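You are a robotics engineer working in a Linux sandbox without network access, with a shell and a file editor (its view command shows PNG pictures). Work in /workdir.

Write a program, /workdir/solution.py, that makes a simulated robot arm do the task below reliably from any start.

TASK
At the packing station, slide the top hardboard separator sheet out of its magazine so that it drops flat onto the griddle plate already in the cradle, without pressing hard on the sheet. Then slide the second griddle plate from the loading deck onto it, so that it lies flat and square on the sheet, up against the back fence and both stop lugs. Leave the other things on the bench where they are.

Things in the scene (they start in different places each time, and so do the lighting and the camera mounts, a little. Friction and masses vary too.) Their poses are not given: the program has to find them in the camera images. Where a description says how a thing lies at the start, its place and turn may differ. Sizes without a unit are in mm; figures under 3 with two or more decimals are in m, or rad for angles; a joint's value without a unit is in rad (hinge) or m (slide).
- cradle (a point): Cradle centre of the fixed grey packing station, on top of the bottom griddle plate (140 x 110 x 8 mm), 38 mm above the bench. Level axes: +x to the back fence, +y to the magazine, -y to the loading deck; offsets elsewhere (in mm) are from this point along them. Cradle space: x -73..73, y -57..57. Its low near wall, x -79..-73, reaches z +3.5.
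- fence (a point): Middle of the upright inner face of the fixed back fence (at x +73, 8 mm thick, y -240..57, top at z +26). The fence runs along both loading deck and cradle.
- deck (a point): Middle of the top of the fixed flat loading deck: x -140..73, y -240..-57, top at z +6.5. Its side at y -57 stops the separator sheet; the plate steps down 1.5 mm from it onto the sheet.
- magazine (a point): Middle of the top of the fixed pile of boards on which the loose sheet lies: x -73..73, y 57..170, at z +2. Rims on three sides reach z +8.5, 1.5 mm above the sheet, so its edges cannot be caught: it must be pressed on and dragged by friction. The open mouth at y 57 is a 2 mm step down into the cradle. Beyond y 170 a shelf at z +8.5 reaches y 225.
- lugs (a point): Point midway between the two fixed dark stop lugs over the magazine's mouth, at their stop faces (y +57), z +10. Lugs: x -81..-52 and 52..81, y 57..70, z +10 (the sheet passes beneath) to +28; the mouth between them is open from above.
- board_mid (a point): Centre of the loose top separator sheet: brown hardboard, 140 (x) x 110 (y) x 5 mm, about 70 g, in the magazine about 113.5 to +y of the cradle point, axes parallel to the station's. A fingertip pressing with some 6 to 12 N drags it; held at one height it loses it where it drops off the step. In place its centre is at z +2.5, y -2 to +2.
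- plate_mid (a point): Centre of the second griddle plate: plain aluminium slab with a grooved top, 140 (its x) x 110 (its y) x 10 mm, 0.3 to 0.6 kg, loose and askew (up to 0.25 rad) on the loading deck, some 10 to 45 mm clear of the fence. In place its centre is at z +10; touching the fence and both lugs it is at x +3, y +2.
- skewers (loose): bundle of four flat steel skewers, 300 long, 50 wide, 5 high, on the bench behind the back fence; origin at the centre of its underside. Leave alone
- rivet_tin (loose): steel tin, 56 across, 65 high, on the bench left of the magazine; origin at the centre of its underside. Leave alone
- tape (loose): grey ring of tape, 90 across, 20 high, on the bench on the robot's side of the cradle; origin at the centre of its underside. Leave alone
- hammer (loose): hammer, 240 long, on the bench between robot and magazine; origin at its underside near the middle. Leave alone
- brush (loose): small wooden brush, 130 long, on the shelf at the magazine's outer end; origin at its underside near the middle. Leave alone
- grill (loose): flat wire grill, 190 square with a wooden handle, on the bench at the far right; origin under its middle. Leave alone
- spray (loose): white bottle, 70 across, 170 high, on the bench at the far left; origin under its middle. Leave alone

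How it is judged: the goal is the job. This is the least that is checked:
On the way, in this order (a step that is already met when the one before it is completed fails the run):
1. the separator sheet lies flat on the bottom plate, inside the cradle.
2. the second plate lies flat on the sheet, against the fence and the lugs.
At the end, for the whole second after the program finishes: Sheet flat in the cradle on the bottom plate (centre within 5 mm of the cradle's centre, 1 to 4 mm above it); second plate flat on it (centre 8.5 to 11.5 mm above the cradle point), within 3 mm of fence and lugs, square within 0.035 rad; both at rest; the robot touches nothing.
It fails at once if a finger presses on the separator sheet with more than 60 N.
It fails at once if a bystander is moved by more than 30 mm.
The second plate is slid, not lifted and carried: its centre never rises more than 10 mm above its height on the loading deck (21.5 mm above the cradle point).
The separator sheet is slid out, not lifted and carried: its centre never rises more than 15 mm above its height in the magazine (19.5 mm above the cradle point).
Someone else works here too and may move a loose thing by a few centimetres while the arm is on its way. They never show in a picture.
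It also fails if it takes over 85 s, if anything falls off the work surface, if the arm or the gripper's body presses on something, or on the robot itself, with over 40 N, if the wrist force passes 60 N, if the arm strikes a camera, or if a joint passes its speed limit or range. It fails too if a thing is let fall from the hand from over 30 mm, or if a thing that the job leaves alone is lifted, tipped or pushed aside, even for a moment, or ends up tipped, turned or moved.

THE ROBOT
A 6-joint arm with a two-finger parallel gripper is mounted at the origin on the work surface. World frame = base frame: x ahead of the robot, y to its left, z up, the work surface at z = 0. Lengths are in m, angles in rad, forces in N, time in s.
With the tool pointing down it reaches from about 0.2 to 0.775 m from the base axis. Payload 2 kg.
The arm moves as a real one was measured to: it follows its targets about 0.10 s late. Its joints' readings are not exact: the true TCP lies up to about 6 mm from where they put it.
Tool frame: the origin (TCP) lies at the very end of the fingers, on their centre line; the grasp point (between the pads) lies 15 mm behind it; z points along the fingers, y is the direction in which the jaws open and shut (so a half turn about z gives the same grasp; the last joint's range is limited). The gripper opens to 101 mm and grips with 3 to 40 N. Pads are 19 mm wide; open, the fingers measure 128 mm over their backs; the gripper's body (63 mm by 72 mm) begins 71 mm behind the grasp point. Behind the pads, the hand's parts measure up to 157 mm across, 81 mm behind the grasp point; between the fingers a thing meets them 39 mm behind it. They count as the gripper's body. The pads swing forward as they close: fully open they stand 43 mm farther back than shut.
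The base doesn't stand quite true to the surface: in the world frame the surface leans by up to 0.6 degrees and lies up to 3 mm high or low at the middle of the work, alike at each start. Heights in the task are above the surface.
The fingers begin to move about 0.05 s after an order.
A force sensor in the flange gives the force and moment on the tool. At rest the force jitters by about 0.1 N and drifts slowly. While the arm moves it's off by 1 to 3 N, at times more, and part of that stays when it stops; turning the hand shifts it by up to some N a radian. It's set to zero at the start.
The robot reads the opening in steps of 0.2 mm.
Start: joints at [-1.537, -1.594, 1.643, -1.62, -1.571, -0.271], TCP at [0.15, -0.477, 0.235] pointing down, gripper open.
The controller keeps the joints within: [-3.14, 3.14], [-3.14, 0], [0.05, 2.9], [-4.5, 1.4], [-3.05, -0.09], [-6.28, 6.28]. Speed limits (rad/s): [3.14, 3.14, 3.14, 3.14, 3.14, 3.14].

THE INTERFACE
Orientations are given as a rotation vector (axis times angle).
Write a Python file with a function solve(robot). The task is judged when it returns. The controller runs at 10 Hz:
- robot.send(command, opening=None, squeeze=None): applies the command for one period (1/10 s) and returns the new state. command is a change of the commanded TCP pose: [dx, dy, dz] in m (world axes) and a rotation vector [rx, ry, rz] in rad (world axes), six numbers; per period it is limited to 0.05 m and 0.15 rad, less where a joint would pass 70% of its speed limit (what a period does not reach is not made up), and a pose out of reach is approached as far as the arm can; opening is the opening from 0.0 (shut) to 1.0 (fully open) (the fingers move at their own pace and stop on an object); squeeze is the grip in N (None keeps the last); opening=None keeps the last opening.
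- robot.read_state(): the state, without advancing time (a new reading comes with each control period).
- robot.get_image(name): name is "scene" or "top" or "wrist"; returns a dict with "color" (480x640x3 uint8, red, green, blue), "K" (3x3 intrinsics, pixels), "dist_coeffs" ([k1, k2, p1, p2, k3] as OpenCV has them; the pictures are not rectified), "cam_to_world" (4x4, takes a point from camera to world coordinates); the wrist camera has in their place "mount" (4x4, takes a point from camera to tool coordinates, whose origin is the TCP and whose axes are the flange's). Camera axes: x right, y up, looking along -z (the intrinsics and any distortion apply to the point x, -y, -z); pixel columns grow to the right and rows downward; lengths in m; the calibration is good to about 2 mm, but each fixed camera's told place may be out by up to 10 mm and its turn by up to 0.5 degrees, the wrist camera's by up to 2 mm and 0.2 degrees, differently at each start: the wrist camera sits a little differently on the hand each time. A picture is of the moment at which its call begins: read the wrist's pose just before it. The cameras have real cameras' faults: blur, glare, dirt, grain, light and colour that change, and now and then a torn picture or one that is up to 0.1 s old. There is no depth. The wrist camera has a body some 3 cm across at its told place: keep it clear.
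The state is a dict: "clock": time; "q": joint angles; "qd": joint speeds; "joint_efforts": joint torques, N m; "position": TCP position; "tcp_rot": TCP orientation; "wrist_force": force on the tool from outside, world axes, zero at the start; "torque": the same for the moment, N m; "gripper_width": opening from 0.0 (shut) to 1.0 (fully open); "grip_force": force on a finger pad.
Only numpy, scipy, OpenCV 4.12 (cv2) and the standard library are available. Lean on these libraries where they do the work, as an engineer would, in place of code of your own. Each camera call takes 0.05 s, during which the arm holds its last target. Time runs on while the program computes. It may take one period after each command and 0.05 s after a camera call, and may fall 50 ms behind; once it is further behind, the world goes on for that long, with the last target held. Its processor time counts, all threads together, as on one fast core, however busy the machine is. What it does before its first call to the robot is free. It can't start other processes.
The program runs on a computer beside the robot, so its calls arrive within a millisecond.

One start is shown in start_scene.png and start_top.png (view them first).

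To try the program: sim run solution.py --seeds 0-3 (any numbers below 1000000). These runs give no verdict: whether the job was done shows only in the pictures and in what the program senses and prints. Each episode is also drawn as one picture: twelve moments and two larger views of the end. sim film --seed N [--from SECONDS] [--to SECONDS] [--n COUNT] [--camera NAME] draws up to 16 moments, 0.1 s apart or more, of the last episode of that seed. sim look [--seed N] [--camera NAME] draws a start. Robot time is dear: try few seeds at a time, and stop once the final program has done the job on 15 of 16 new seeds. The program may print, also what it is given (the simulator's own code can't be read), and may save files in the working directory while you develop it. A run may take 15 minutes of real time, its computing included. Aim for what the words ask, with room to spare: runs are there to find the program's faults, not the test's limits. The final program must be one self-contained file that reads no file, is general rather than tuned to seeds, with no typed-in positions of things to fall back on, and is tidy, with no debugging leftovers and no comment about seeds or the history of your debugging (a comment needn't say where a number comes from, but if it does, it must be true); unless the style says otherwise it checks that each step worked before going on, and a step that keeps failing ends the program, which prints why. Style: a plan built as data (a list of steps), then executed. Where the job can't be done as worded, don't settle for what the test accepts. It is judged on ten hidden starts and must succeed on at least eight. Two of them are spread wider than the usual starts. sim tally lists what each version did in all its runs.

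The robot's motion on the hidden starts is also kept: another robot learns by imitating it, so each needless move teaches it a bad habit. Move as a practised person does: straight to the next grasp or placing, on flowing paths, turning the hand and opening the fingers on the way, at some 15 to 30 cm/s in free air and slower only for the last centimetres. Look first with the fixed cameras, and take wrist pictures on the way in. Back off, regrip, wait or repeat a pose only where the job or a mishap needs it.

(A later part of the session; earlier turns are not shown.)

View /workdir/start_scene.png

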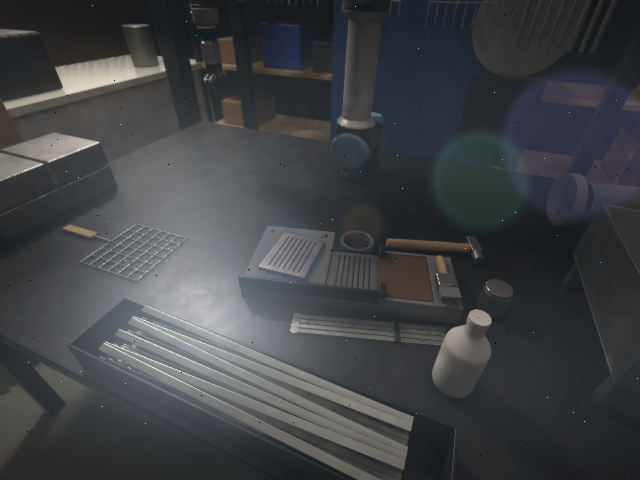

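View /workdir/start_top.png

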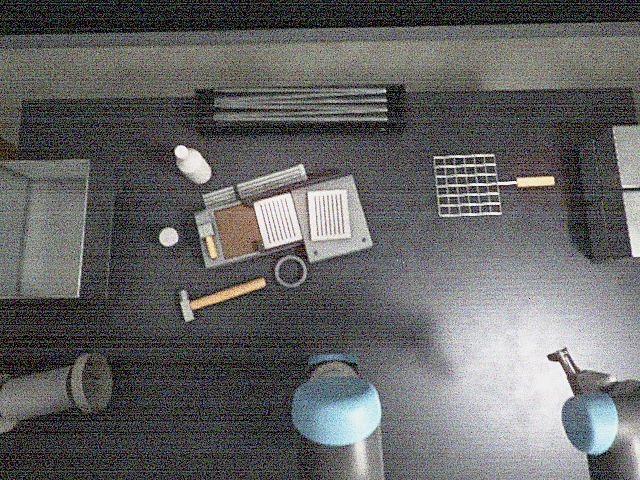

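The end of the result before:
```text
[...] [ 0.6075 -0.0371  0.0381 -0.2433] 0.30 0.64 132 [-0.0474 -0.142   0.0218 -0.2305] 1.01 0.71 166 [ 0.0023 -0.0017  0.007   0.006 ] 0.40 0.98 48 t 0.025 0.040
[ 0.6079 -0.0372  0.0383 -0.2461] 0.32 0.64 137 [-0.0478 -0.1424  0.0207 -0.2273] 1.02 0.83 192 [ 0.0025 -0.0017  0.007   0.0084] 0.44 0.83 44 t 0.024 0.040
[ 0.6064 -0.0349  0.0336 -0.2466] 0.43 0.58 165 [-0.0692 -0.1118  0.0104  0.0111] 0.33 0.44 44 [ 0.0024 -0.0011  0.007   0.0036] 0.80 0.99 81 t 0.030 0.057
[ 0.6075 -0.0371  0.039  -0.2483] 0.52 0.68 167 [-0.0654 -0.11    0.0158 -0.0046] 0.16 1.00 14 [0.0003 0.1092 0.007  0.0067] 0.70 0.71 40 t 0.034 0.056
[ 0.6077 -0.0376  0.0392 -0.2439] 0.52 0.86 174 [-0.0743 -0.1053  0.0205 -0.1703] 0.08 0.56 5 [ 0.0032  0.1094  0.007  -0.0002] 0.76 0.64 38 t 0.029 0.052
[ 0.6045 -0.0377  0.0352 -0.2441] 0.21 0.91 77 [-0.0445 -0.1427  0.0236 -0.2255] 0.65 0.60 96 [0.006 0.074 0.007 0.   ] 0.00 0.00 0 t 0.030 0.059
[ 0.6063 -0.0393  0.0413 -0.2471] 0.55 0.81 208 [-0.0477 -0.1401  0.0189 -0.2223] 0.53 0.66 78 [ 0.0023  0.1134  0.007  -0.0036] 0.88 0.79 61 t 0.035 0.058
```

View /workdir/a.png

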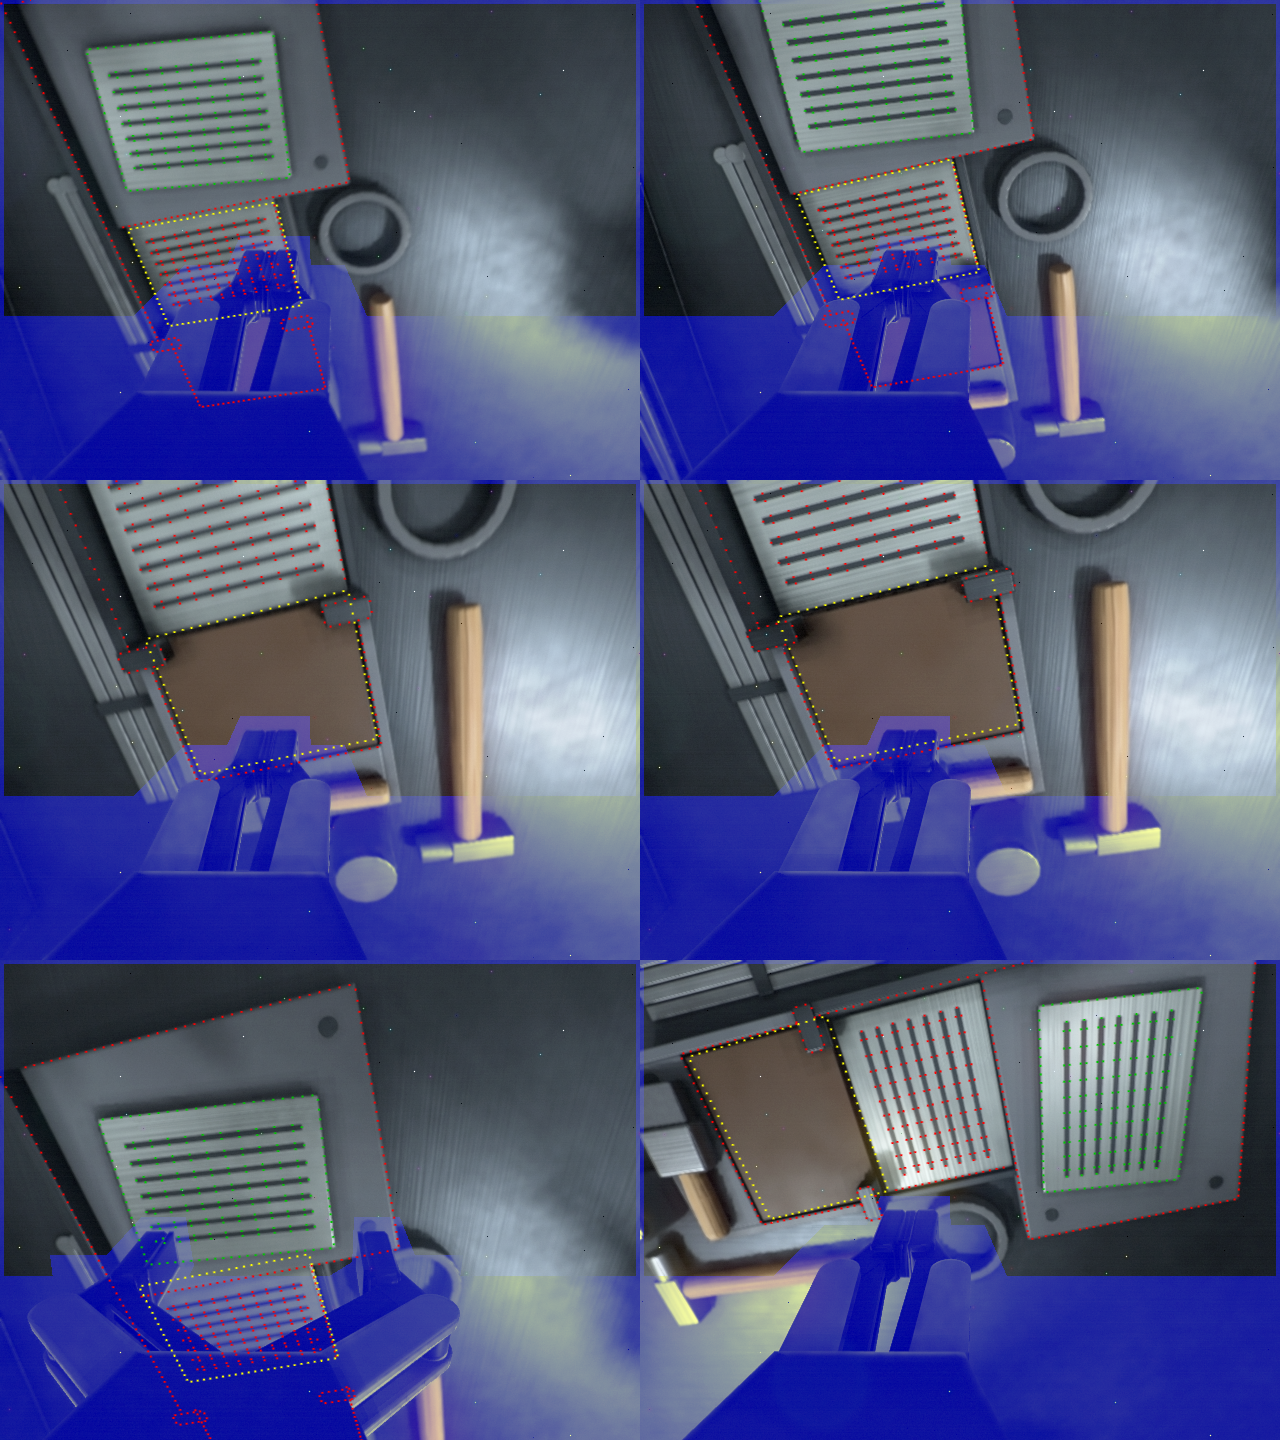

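```bash
cd /workdir; cat > p2body.py <<'E'
import pickle
def solve(robot):
    np.set_printoptions(precision=2,suppress=True,linewidth=160)
    s=robot.read_state(); top=robot.get_image('top');v=View(top)
    st,sc=v.search(STATION,np.array([.55,0,.038,0]),(.2,.3),np.arange(-10,11)*.04,3*MM);st,q,n=v.refine(STATION,st)
    pl,s2=v.search(PLATE,compose(st,np.array([-.03,-.145,.0165,0])),(.06,.06),np.arange(-26,26)*.06,2*MM);pl=relative(st,v.refine(PLATE,pl)[0])
    log=[];shots=[];R=Rotation
    p=s['position'].copy();r=R.from_rotvec(s['tcp_rot'])
    def send(d,dr=np.zeros(3),op=None,tag=''):
        nonlocal p,r,s
        s=robot.send(np.r_[d,dr],opening=op,squeeze=40);p=p+d;r=R.from_rotvec(dr)*r;log.append((tag,p.copy(),s))
    def shoot():
        shots.append((robot.read_state(),robot.get_image('wrist')));return View(shots[-1][1],shots[-1][0])
    def go(pose,n,op):
        rt=R.from_euler('z',pose[3]-np.pi/2)*R.from_euler('x',np.pi);dr=(rt*r.inv()).as_rotvec();d=pose[:3]-p
        for a in np.diff((1-np.cos(np.linspace(0,np.pi,n+1)))/2): send(d*a,dr*a,op)
        for _ in range(3): send(np.zeros(3))
    def F(): return turn(-st[3])@(s['wrist_force']-f0)
    def M(): return turn(-st[3])@(s['torque']-m0)
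    def show(tag): print(tag,'%.1f'%s['clock'],relative(st,np.r_[p,0])[:3]*1e3,relative(st,np.r_[s['position'],0])[:3]*1e3,F(),M(),'%.3f %.1f'%(s['gripper_width'],s['grip_force']))
    def touch(fmax):
        while F()[2]<1.5: send(np.array([0,0,-.0005]))
        z0=p[2];show('t')
        for _ in range(3): send(np.zeros(3));show('h')
        f1=F()[2]
        for i in range(40):
            if F()[2]>fmax:break
            send(np.array([0,0,-.0001]));show('p')
        for _ in range(3): send(np.zeros(3));show('h')
    go(compose(st,np.array([0,.05,.10,0])),30,0.)
    v=shoot();st=v.refine(STATION,v.search(STATION,st,(.03,.03),[0.])[0],True)[0]
    go(compose(st,np.array([0,.1135,.015,0])),10,0.)
    f0=s['wrist_force'];m0=s['torque'];touch(9)
    for i in range(42):
        send(turn(st[3])@np.array([0,-.003*min(1,(i+1)/3) ,np.clip((F()[2]-9)*G,-.0005,.0005)]));show('d')
    go(np.r_[p+[0,0,.08],st[3]],6,0.);shoot()
    OP=.8
    go(compose(st,pl+[0,0,.05,0]),18,OP);v=shoot()
    pl=relative(st,v.refine(PLATE,v.search(PLATE,compose(st,pl),(.04,.04),np.arange(-4,5)*.06)[0])[0]);print('plate',pl*1e3)
    go(compose(st,pl+[0,0,.012-finger_setback(OP),0]),8,OP)
    f0=s['wrist_force'];m0=s['torque'];touch(14)
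    cur=pl.copy()
    for goal,n in((np.array([-.02,-.13,0,0]),8+int(abs(pl[3])*15)),(np.array([0,-.015,0,0]),25),(np.array([.008,.008,0,0]),12)):
        d=goal-cur;cur=goal
        for i,a in enumerate(np.diff((1-np.cos(np.linspace(0,np.pi,n+1)))/2)):
            send(turn(st[3])@np.array([d[0]*a,d[1]*a,np.clip((F()[2]-14)*G,-.0005,.0005)]),np.array([0,0,d[3]*a]));show('s')
        send(np.zeros(3));send(np.zeros(3));v=shoot();print('plate',relative(st,v.refine(PLATE,v.search(PLATE,compose(st,cur+[0,0,.016,0]),(.02,.02),np.arange(-4,5)*.06)[0])[0])*1e3)
    go(np.r_[p+[0,0,.1],st[3]],8,OP);shoot()
    pickle.dump(dict(top=top,log=log,shots=shots,st=st),open('d/p2_%.4f.pkl'%top['cam_to_world'][0][3],'wb'))
G=0.00002
E
cat vis.py p2body.py > probe2.py; sim run probe2.py --seeds 2
```

```text
seed 2: ran (27.14 s, 0.44 s of it while the program computed)
  peaks (forces smoothed over 0.04 s; joint_speed as a share of its limit): {'wrist_N': 38.6, 'joint_speed': 0.34}
  printed:
    t 6.7 [ -0.  113.5   7. ] [  0.18 113.52   7.77] [-1.79 -0.07  6.53] [-0.11  0.56 -0.  ] 0.000 3.4
    h 6.8 [ -0.  113.5   7. ] [  0.34 113.54   7.74] [-2.29 -0.02  8.58] [-0.14  0.71 -0.01] 0.000 4.4
    h 6.9 [ -0.  113.5   7. ] [  0.36 113.55   7.74] [-2.26 -0.02  8.46] [-0.14  0.72 -0.01] 0.000 4.4
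    h 7.0 [ -0.  113.5   7. ] [  0.37 113.55   7.75] [-2.14 -0.48  8.27] [-0.14  0.71 -0.01] 0.000 4.4
    p 7.1 [ -0.  113.5   6.9] [  0.37 113.55   7.73] [-2.34 -0.11  9.2 ] [-0.16  0.81 -0.01] 0.000 4.7
    h 7.2 [ -0.  113.5   6.9] [  0.38 113.55   7.73] [-2.77 -0.38  9.78] [-0.17  0.92 -0.01] 0.000 5.0
    h 7.3 [ -0.  113.5   6.9] [  0.38 113.55   7.73] [-3.16 -0.3   9.54] [-0.18  0.92 -0.01] 0.000 5.0
    h 7.4 [ -0.  113.5   6.9] [  0.38 113.55   7.73] [-2.89 -0.31  9.8 ] [-0.18  0.92 -0.01] 0.000 5.0
    d 7.5 [ -0.   112.5    6.92] [  0.4  113.38   7.73] [-2.21  1.79  8.65] [ 0.48  0.65 -0.02] 0.000 4.6
    d 7.6 [ -0.   110.5    6.91] [  0.53 112.46   7.74] [-0.03  2.42  7.35] [ 0.65  0.02 -0.02] 0.000 3.9
    d 7.7 [ -0.   107.5    6.88] [  0.57 110.35   7.74] [-0.16  2.58  7.26] [ 0.67 -0.01 -0.02] 0.000 4.0
    d 7.8 [ -0.   104.5    6.84] [  0.61 107.5    7.75] [-0.61  2.21  7.35] [ 0.69 -0.01 -0.02] 0.000 4.2
    d 7.9 [ -0.   101.5    6.81] [  0.64 104.51   7.75] [-0.1   2.62  8.08] [ 0.72 -0.01 -0.02] 0.000 4.4
    d 8.0 [-0.   98.5   6.79] [  0.66 101.52   7.75] [-0.05  3.39  8.54] [ 0.73 -0.01 -0.03] 0.000 4.5
    d 8.1 [-0.   95.5   6.78] [ 0.68 98.52  7.75] [-0.28  3.14  8.95] [ 0.76 -0.02 -0.02] 0.000 4.6
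    d 8.2 [-0.   92.5   6.78] [ 0.7  95.53  7.77] [-0.36  3.25  8.58] [ 0.76 -0.02 -0.02] 0.000 4.7
    d 8.3 [-0.   89.5   6.77] [ 0.7  92.53  7.77] [-0.19  3.15  8.92] [ 0.78 -0.02 -0.03] 0.000 4.8
    d 8.4 [-0.   86.5   6.77] [ 0.72 89.53  7.79] [0.66 2.83 8.93] [ 0.78 -0.01 -0.03] 0.000 4.9
    d 8.5 [-0.   83.5   6.77] [ 0.73 86.53  7.79] [0.16 3.26 9.06] [ 0.79 -0.02 -0.02] 0.000 4.9
    d 8.6 [-0.   80.5   6.77] [ 0.74 83.53  7.8 ] [0.41 2.6  9.27] [ 0.8  -0.02 -0.02] 0.000 5.0
    d 8.7 [-0.   77.5   6.77] [ 0.74 80.54  7.81] [0.34 3.34 8.88] [ 0.81 -0.01 -0.02] 0.000 5.0
    d 8.8 [-0.   74.5   6.77] [ 0.76 77.54  7.82] [-0.07  3.1  10.03] [ 0.82 -0.01 -0.02] 0.000 5.1
    d 8.9 [-0.   71.5   6.79] [ 0.76 74.54  7.83] [0.01 3.36 9.25] [ 0.83 -0.02 -0.03] 0.000 5.1
    d 9.0 [-0.  68.5  6.8] [ 0.76 71.53  7.85] [-0.01  3.06  9.56] [ 0.82 -0.02 -0.02] 0.000 5.1
    d 9.1 [-0.   65.5   6.81] [ 0.77 68.53  7.86] [0.25 2.85 9.38] [ 0.83 -0.01 -0.02] 0.000 5.1
    d 9.2 [-0.   62.5   6.82] [ 0.77 65.53  7.86] [0.09 3.4  9.17] [ 0.83 -0.03 -0.02] 0.000 5.1
    d 9.3 [-0.   59.5   6.82] [ 0.77 62.53  7.88] [0.07 3.58 9.98] [ 0.84 -0.01 -0.02] 0.000 5.2
    d 9.4 [-0.   56.5   6.84] [ 0.78 59.52  7.89] [0.24 3.23 9.89] [ 0.84 -0.01 -0.03] 0.000 5.2
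    d 9.5 [-0.   53.5   6.86] [ 0.77 56.52  7.9 ] [-0.06  2.81  9.27] [ 0.85 -0.01 -0.02] 0.000 5.1
    d 9.6 [-0.   50.5   6.86] [ 0.76 53.51  7.9 ] [0.43 2.98 9.93] [ 0.86 -0.   -0.02] 0.000 5.1
    d 9.7 [-0.   47.5   6.88] [ 0.74 50.5   7.88] [0.41 3.04 8.97] [ 0.83 -0.   -0.03] 0.000 4.9
    d 9.8 [-0.   44.5   6.88] [ 0.71 47.46  7.84] [-0.04  2.55  8.44] [ 0.73 -0.   -0.03] 0.000 4.5
    d 9.9 [-0.   41.5   6.87] [ 0.66 44.43  7.78] [-0.08  2.13  7.75] [ 0.7  -0.01 -0.03] 0.000 4.3
    d 10.0 [-0.   38.5   6.84] [ 0.63 41.42  7.72] [-0.3   2.92  8.03] [ 0.68  0.   -0.02] 0.000 4.1
    d 10.1 [-0.   35.5   6.83] [ 0.61 38.41  7.66] [0.05 2.62 7.05] [ 0.67 -0.02 -0.02] 0.000 4.0
    d 10.2 [-0.   32.5   6.79] [ 0.59 35.4   7.61] [-0.09  2.06  7.34] [ 0.67 -0.   -0.01] 0.000 3.9
    d 10.3 [-0.   29.5   6.75] [ 0.58 32.4   7.56] [-0.16  2.53  7.34] [ 0.66 -0.01 -0.03] 0.000 3.9
    d 10.4 [-0.   26.5   6.72] [ 0.57 29.39  7.52] [0.21 2.49 7.05] [ 0.66  0.   -0.02] 0.000 3.8
    d 10.5 [-0.   23.5   6.68] [ 0.57 26.38  7.48] [-0.15  2.51  6.87] [ 0.66  0.   -0.02] 0.000 3.8
    d 10.6 [-0.   20.5   6.64] [ 0.57 23.39  7.44] [0.19 2.71 6.87] [ 0.67 -0.   -0.02] 0.000 3.9
    d 10.7 [-0.  17.5  6.6] [ 0.58 20.39  7.4 ] [0.01 2.84 7.  ] [ 0.67  0.   -0.03] 0.000 3.9
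    d 10.8 [-0.   14.5   6.56] [ 0.58 17.39  7.37] [-0.19  2.08  7.21] [ 0.69  0.02 -0.01] 0.000 4.0
    d 10.9 [-0.   11.5   6.52] [ 0.59 14.4   7.34] [-0.05  2.37  7.33] [ 0.69  0.   -0.02] 0.000 4.0
    d 11.0 [-0.    8.5   6.49] [ 0.6  11.39  7.31] [-0.03  2.74  7.64] [ 0.72  0.01 -0.02] 0.000 4.0
    d 11.1 [-0.    5.5   6.46] [0.61 8.39 7.28] [-0.15  2.84  7.36] [ 0.7   0.   -0.02] 0.000 4.1
    d 11.2 [-0.    2.5   6.43] [0.61 5.39 7.25] [-0.25  2.53  8.01] [ 0.73  0.   -0.02] 0.000 4.1
    d 11.3 [-0.   -0.5   6.41] [0.62 2.39 7.24] [-0.25  2.58  7.51] [ 0.73  0.01 -0.02] 0.000 4.2
    d 11.4 [ 0.   -3.5   6.38] [ 0.11 -0.84  6.65] [-0.21  0.27 -0.81] [-0.01  0.02 -0.01] -0.000 0.0
    d 11.5 [ 0.   -6.5   6.18] [ 0.01 -3.87  6.36] [-0.03  1.04  0.08] [ 0.2  -0.   -0.01] -0.000 0.4
    d 11.6 [ 0.  -9.5  6. ] [ 0.13 -6.81  6.32] [-0.28  1.74  1.53] [ 0.24 -0.01 -0.02] 0.000 1.2
    plate [ -37.25 -135.09   16.5   156.24]
    t 17.8 [ -37.25 -135.09   -3.7 ] [ -37.09 -135.14   -3.  ] [-2.37  0.55  6.37] [0.13 0.46 0.02] 0.800 3.2
    h 17.9 [ -37.25 -135.09   -3.7 ] [ -36.9  -135.19   -3.08] [-2.86  0.47  8.32] [0.17 0.53 0.03] 0.800 4.2
    h 18.0 [ -37.25 -135.09   -3.7 ] [ -36.88 -135.2    -3.08] [-3.08  0.24  8.15] [0.16 0.52 0.03] 0.800 4.2
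    h 18.1 [ -37.25 -135.09   -3.7 ] [ -36.88 -135.2    -3.08] [-2.92  0.5   8.27] [0.16 0.53 0.02] 0.800 4.2
    p 18.2 [ -37.25 -135.09   -3.8 ] [ -36.87 -135.21   -3.1 ] [-3.05  0.84  8.92] [0.18 0.61 0.03] 0.800 4.5
    p 18.3 [ -37.25 -135.09   -3.9 ] [ -36.82 -135.22   -3.12] [-2.94  0.7   9.3 ] [0.19 0.55 0.03] 0.801 4.8
    p 18.4 [ -37.25 -135.09   -4.  ] [ -36.76 -135.23   -3.15] [-3.27  0.61 10.66] [0.2  0.58 0.03] 0.801 5.3
    p 18.5 [ -37.25 -135.09   -4.1 ] [ -36.71 -135.25   -3.18] [-3.7   0.56 11.37] [0.22 0.61 0.03] 0.801 5.7
    p 18.6 [ -37.25 -135.09   -4.2 ] [ -36.66 -135.26   -3.21] [-3.81  0.92 12.14] [0.24 0.63 0.04] 0.801 6.1
    p 18.7 [ -37.25 -135.09   -4.3 ] [ -36.6  -135.28   -3.24] [-3.98  0.99 13.12] [0.25 0.66 0.03] 0.801 6.6
    p 18.8 [ -37.25 -135.09   -4.4 ] [ -36.56 -135.29   -3.27] [-4.05  0.89 13.81] [0.28 0.68 0.02] 0.801 7.0
    p 18.9 [ -37.25 -135.09   -4.5 ] [ -36.5 -135.3   -3.3] [-4.35  1.14 14.9 ] [0.3  0.75 0.01] 0.801 7.5
    h 19.0 [ -37.25 -135.09   -4.5 ] [ -36.47 -135.3    -3.31] [-4.31  1.   15.55] [ 0.32  0.8  -0.01] 0.801 7.8
    h 19.1 [ -37.25 -135.09   -4.5 ] [ -36.47 -135.31   -3.31] [-4.64  1.01 15.48] [0.32 0.81 0.01] 0.801 7.8
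    h 19.2 [ -37.25 -135.09   -4.5 ] [ -36.47 -135.31   -3.31] [-4.58  0.97 15.72] [ 0.33  0.81 -0.01] 0.801 7.8
    s 19.3 [ -36.83 -134.96   -4.46] [ -36.37 -135.29   -3.31] [-4.19  0.52 14.81] [0.19 0.74 0.06] 0.801 7.5
    s 19.4 [ -35.6  -134.6    -4.45] [ -35.79 -135.18   -3.3 ] [-3.97  0.08 14.01] [0.04 0.71 0.05] 0.801 7.3
    s 19.5 [ -33.69 -134.04   -4.45] [ -34.51 -134.83   -3.3 ] [-4.34  0.16 13.54] [-0.02  0.66  0.04] 0.801 7.0
    s 19.6 [ -31.29 -133.33   -4.46] [ -32.55 -134.28   -3.32] [-4.08 -0.61 13.22] [-0.08  0.6   0.06] 0.801 6.9
    s 19.7 [ -28.62 -132.54   -4.47] [ -30.14 -133.59   -3.32] [-4.24 -0.54 13.31] [-0.11  0.56  0.06] 0.801 6.9
    s 19.8 [ -25.96 -131.76   -4.49] [ -27.5  -132.82   -3.32] [-4.14 -1.04 13.46] [-0.13  0.53  0.06] 0.801 6.9
    s 19.9 [ -23.55 -131.05   -4.5 ] [ -24.9  -132.05   -3.32] [-3.91 -0.05 13.02] [-0.15  0.52  0.05] 0.801 6.9
    s 20.0 [ -21.65 -130.49   -4.52] [ -22.59 -131.37   -3.33] [-4.17 -0.62 13.34] [-0.15  0.5   0.05] 0.801 6.9
    s 20.1 [ -20.42 -130.12   -4.53] [ -20.78 -130.86   -3.34] [-3.78 -0.44 13.49] [-0.17  0.49  0.06] 0.801 7.0
    s 20.2 [ -20.   -130.     -4.54] [ -19.66 -130.53   -3.34] [-4.05 -0.61 13.3 ] [-0.17  0.47  0.05] 0.801 7.0
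    plate [ -19.32 -130.72   16.     12.85]
    s 20.6 [ -19.92 -129.55   -4.54] [ -19.17 -130.33   -3.32] [-4.4  -2.05 13.65] [-0.5   0.58  0.01] 0.801 7.1
    s 20.7 [ -19.69 -128.19   -4.55] [ -18.98 -129.94   -3.32] [-2.16 -3.54 11.22] [-1.08 -0.01 -0.07] 0.801 6.1
    s 20.8 [ -19.3  -125.96   -4.61] [ -18.63 -128.58   -3.33] [-1.41 -3.59 11.17] [-1.15 -0.22 -0.07] 0.801 5.9
    s 20.9 [ -18.76 -122.89   -4.66] [ -18.18 -126.26   -3.36] [-0.94 -4.13 11.57] [-1.09 -0.29 -0.02] 0.801 6.0
    s 21.0 [ -18.09 -119.02   -4.71] [ -17.59 -123.07   -3.38] [-0.82 -3.89 11.79] [-1.07 -0.27 -0.01] 0.801 6.2
    s 21.1 [ -17.29 -114.42   -4.76] [ -16.89 -119.12   -3.41] [-0.66 -3.56 12.23] [-1.1  -0.25 -0.  ] 0.801 6.4
    s 21.2 [ -16.37 -109.15   -4.79] [ -16.06 -114.45   -3.43] [-1.21 -4.12 12.54] [-1.12 -0.22  0.01] 0.801 6.5
    s 21.3 [ -15.36 -103.31   -4.82] [ -15.12 -109.12   -3.46] [-0.64 -3.7  12.58] [-1.13 -0.2   0.01] 0.801 6.5
    s 21.4 [-14.26 -96.98  -4.85] [ -14.09 -103.22   -3.49] [-0.65 -4.17 12.37] [-1.13 -0.2   0.  ] 0.801 6.5
    s 21.5 [-13.09 -90.27  -4.88] [-13.   -96.85  -3.53] [-0.45 -4.51 12.47] [-1.15 -0.17  0.  ] 0.801 6.5
    s 21.6 [-11.87 -83.27  -4.91] [-11.84 -90.12  -3.57] [-0.94 -4.8  12.54] [-1.17 -0.13 -0.01] 0.801 6.5
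    s 21.7 [-10.63 -76.11  -4.94] [-10.62 -83.12  -3.6 ] [-1.03 -4.47 13.1 ] [-1.19 -0.11 -0.02] 0.801 6.5
    s 21.8 [ -9.37 -68.89  -4.96] [ -9.37 -75.95  -3.63] [-0.79 -4.55 12.32] [-1.18 -0.11 -0.02] 0.801 6.5
    s 21.9 [ -8.13 -61.73  -4.99] [ -8.13 -68.73  -3.66] [ 0.02 -4.76 13.1 ] [-1.17 -0.09 -0.02] 0.801 6.4
    s 22.0 [ -6.91 -54.73  -5.01] [ -6.9  -61.58  -3.7 ] [-0.18 -4.47 12.1 ] [-1.17 -0.11 -0.02] 0.801 6.3
    s 22.1 [ -5.74 -48.02  -5.05] [ -5.74 -54.59  -3.77] [ 0.04 -3.76 11.25] [-0.98 -0.1  -0.01] 0.801 5.6
    s 22.2 [ -4.64 -41.69  -5.1 ] [ -4.67 -47.86  -3.92] [-0.86 -3.19 10.35] [-0.97 -0.14 -0.03] 0.801 5.2
    s 22.3 [ -3.63 -35.85  -5.18] [ -3.64 -41.56  -4.06] [-0.73 -3.25  9.71] [-0.92 -0.17 -0.02] 0.801 4.9
    s 22.4 [ -2.71 -30.58  -5.26] [ -2.66 -35.78  -4.17] [-0.04 -3.63  9.63] [-0.92 -0.17 -0.03] 0.801 4.8
    s 22.5 [ -1.91 -25.98  -5.35] [ -1.77 -30.6   -4.26] [-0.88 -3.35  9.36] [-0.91 -0.18 -0.03] 0.801 4.8
    s 22.6 [ -1.24 -22.11  -5.44] [ -0.98 -26.1   -4.34] [-0.53 -3.8   9.39] [-0.92 -0.17 -0.02] 0.801 4.9
    s 22.7 [ -0.7  -19.04  -5.54] [ -0.31 -22.34  -4.41] [-0.52 -3.41  9.65] [-0.94 -0.15 -0.03] 0.801 5.1
    s 22.8 [ -0.31 -16.81  -5.62] [  0.25 -19.39  -4.46] [-1.03 -3.78 10.77] [-0.98 -0.15 -0.03] 0.801 5.4
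    s 22.9 [ -0.08 -15.45  -5.69] [  0.64 -17.3   -4.49] [-0.92 -3.87 11.03] [-1.02 -0.14 -0.02] 0.801 5.6
    s 23.0 [  0.   -15.    -5.75] [  0.88 -16.07  -4.51] [-1.02 -3.59 11.14] [-1.05 -0.11 -0.03] 0.801 5.8
    plate [  0.82 -17.06  16.    25.38]
    s 23.3 [  0.14 -14.61  -5.79] [  1.02 -15.49  -4.53] [-1.23 -3.72 12.31] [-1.07  0.   -0.02] 0.801 6.1
    s 23.4 [  0.54 -13.46  -5.82] [  1.21 -14.96  -4.55] [-1.67 -4.13 12.7 ] [-1.11  0.06 -0.02] 0.801 6.3
    s 23.5 [  1.17 -11.63  -5.85] [  1.65 -13.74  -4.57] [-1.48 -3.96 12.57] [-1.12  0.06 -0.02] 0.801 6.3
    s 23.6 [ 2.   -9.25 -5.88] [  2.21 -11.9   -4.62] [-4.55 -5.06 14.25] [-1.51  0.94 -0.28] 0.801 7.3
    s 23.7 [ 2.96 -6.48 -5.87] [ 2.81 -9.62 -4.64] [-6.31 -4.83 15.12] [-1.5   1.39 -0.36] 0.801 7.6
    s 23.8 [ 4.   -3.5  -5.85] [ 3.68 -6.85 -4.67] [-9.65 -6.22 17.18] [-1.83  2.37 -0.45] 0.801 8.5
    s 23.9 [ 5.04 -0.52 -5.79] [ 4.   -4.39 -4.7 ] [-21.03 -10.48  24.1 ] [-3.09  5.44 -0.57] 0.801 12.0
    s 24.0 [ 6.    2.25 -5.58] [ 4.47 -1.56 -4.69] [3.66 0.89 1.74] [ 0.34 -0.7  -0.  ] 0.800 0.0
    s 24.1 [ 6.83  4.63 -5.83] [ 5.85  1.83 -5.18] [-13.57  -6.37  14.56] [-1.93  3.65 -0.28] 0.800 7.2
    s 24.2 [ 7.46  6.46 -5.82] [ 6.08  3.68 -5.19] [-23.14  -9.43  21.45] [-2.88  6.28 -0.43] 0.800 10.7
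    s 24.3 [ 7.86  7.61 -5.67] [ 7.21  5.66 -5.07] [-2.5  -3.38  3.63] [-0.82  0.5  -0.11] 0.800 1.9
    s 24.4 [ 8.    8.   -5.88] [ 7.97  6.64 -5.19] [-6.5 -8.   9. ] [-2.3   1.59 -0.33] 0.800 4.7
    plate [ 3.54  1.3  16.   -2.35]
seed 2 drawn, picture: /workdir/pics/film_9_2.png
1 run
```

View /workdir/pics/film_9_2.png

```bash
cd /workdir; cat > v4.py <<'E'
import pickle,glob,cv2,numpy as np,sys
d=pickle.load(open(sys.argv[1],'rb'));ims=[i['color'] for s,i in d['shots']][-6:]
cv2.imwrite('a.png',np.vstack([np.hstack(ims[k:k+2]) for k in(0,2,4)])[...,::-1])
E
python3 v4.py d/p2_*
```

View /workdir/a.png

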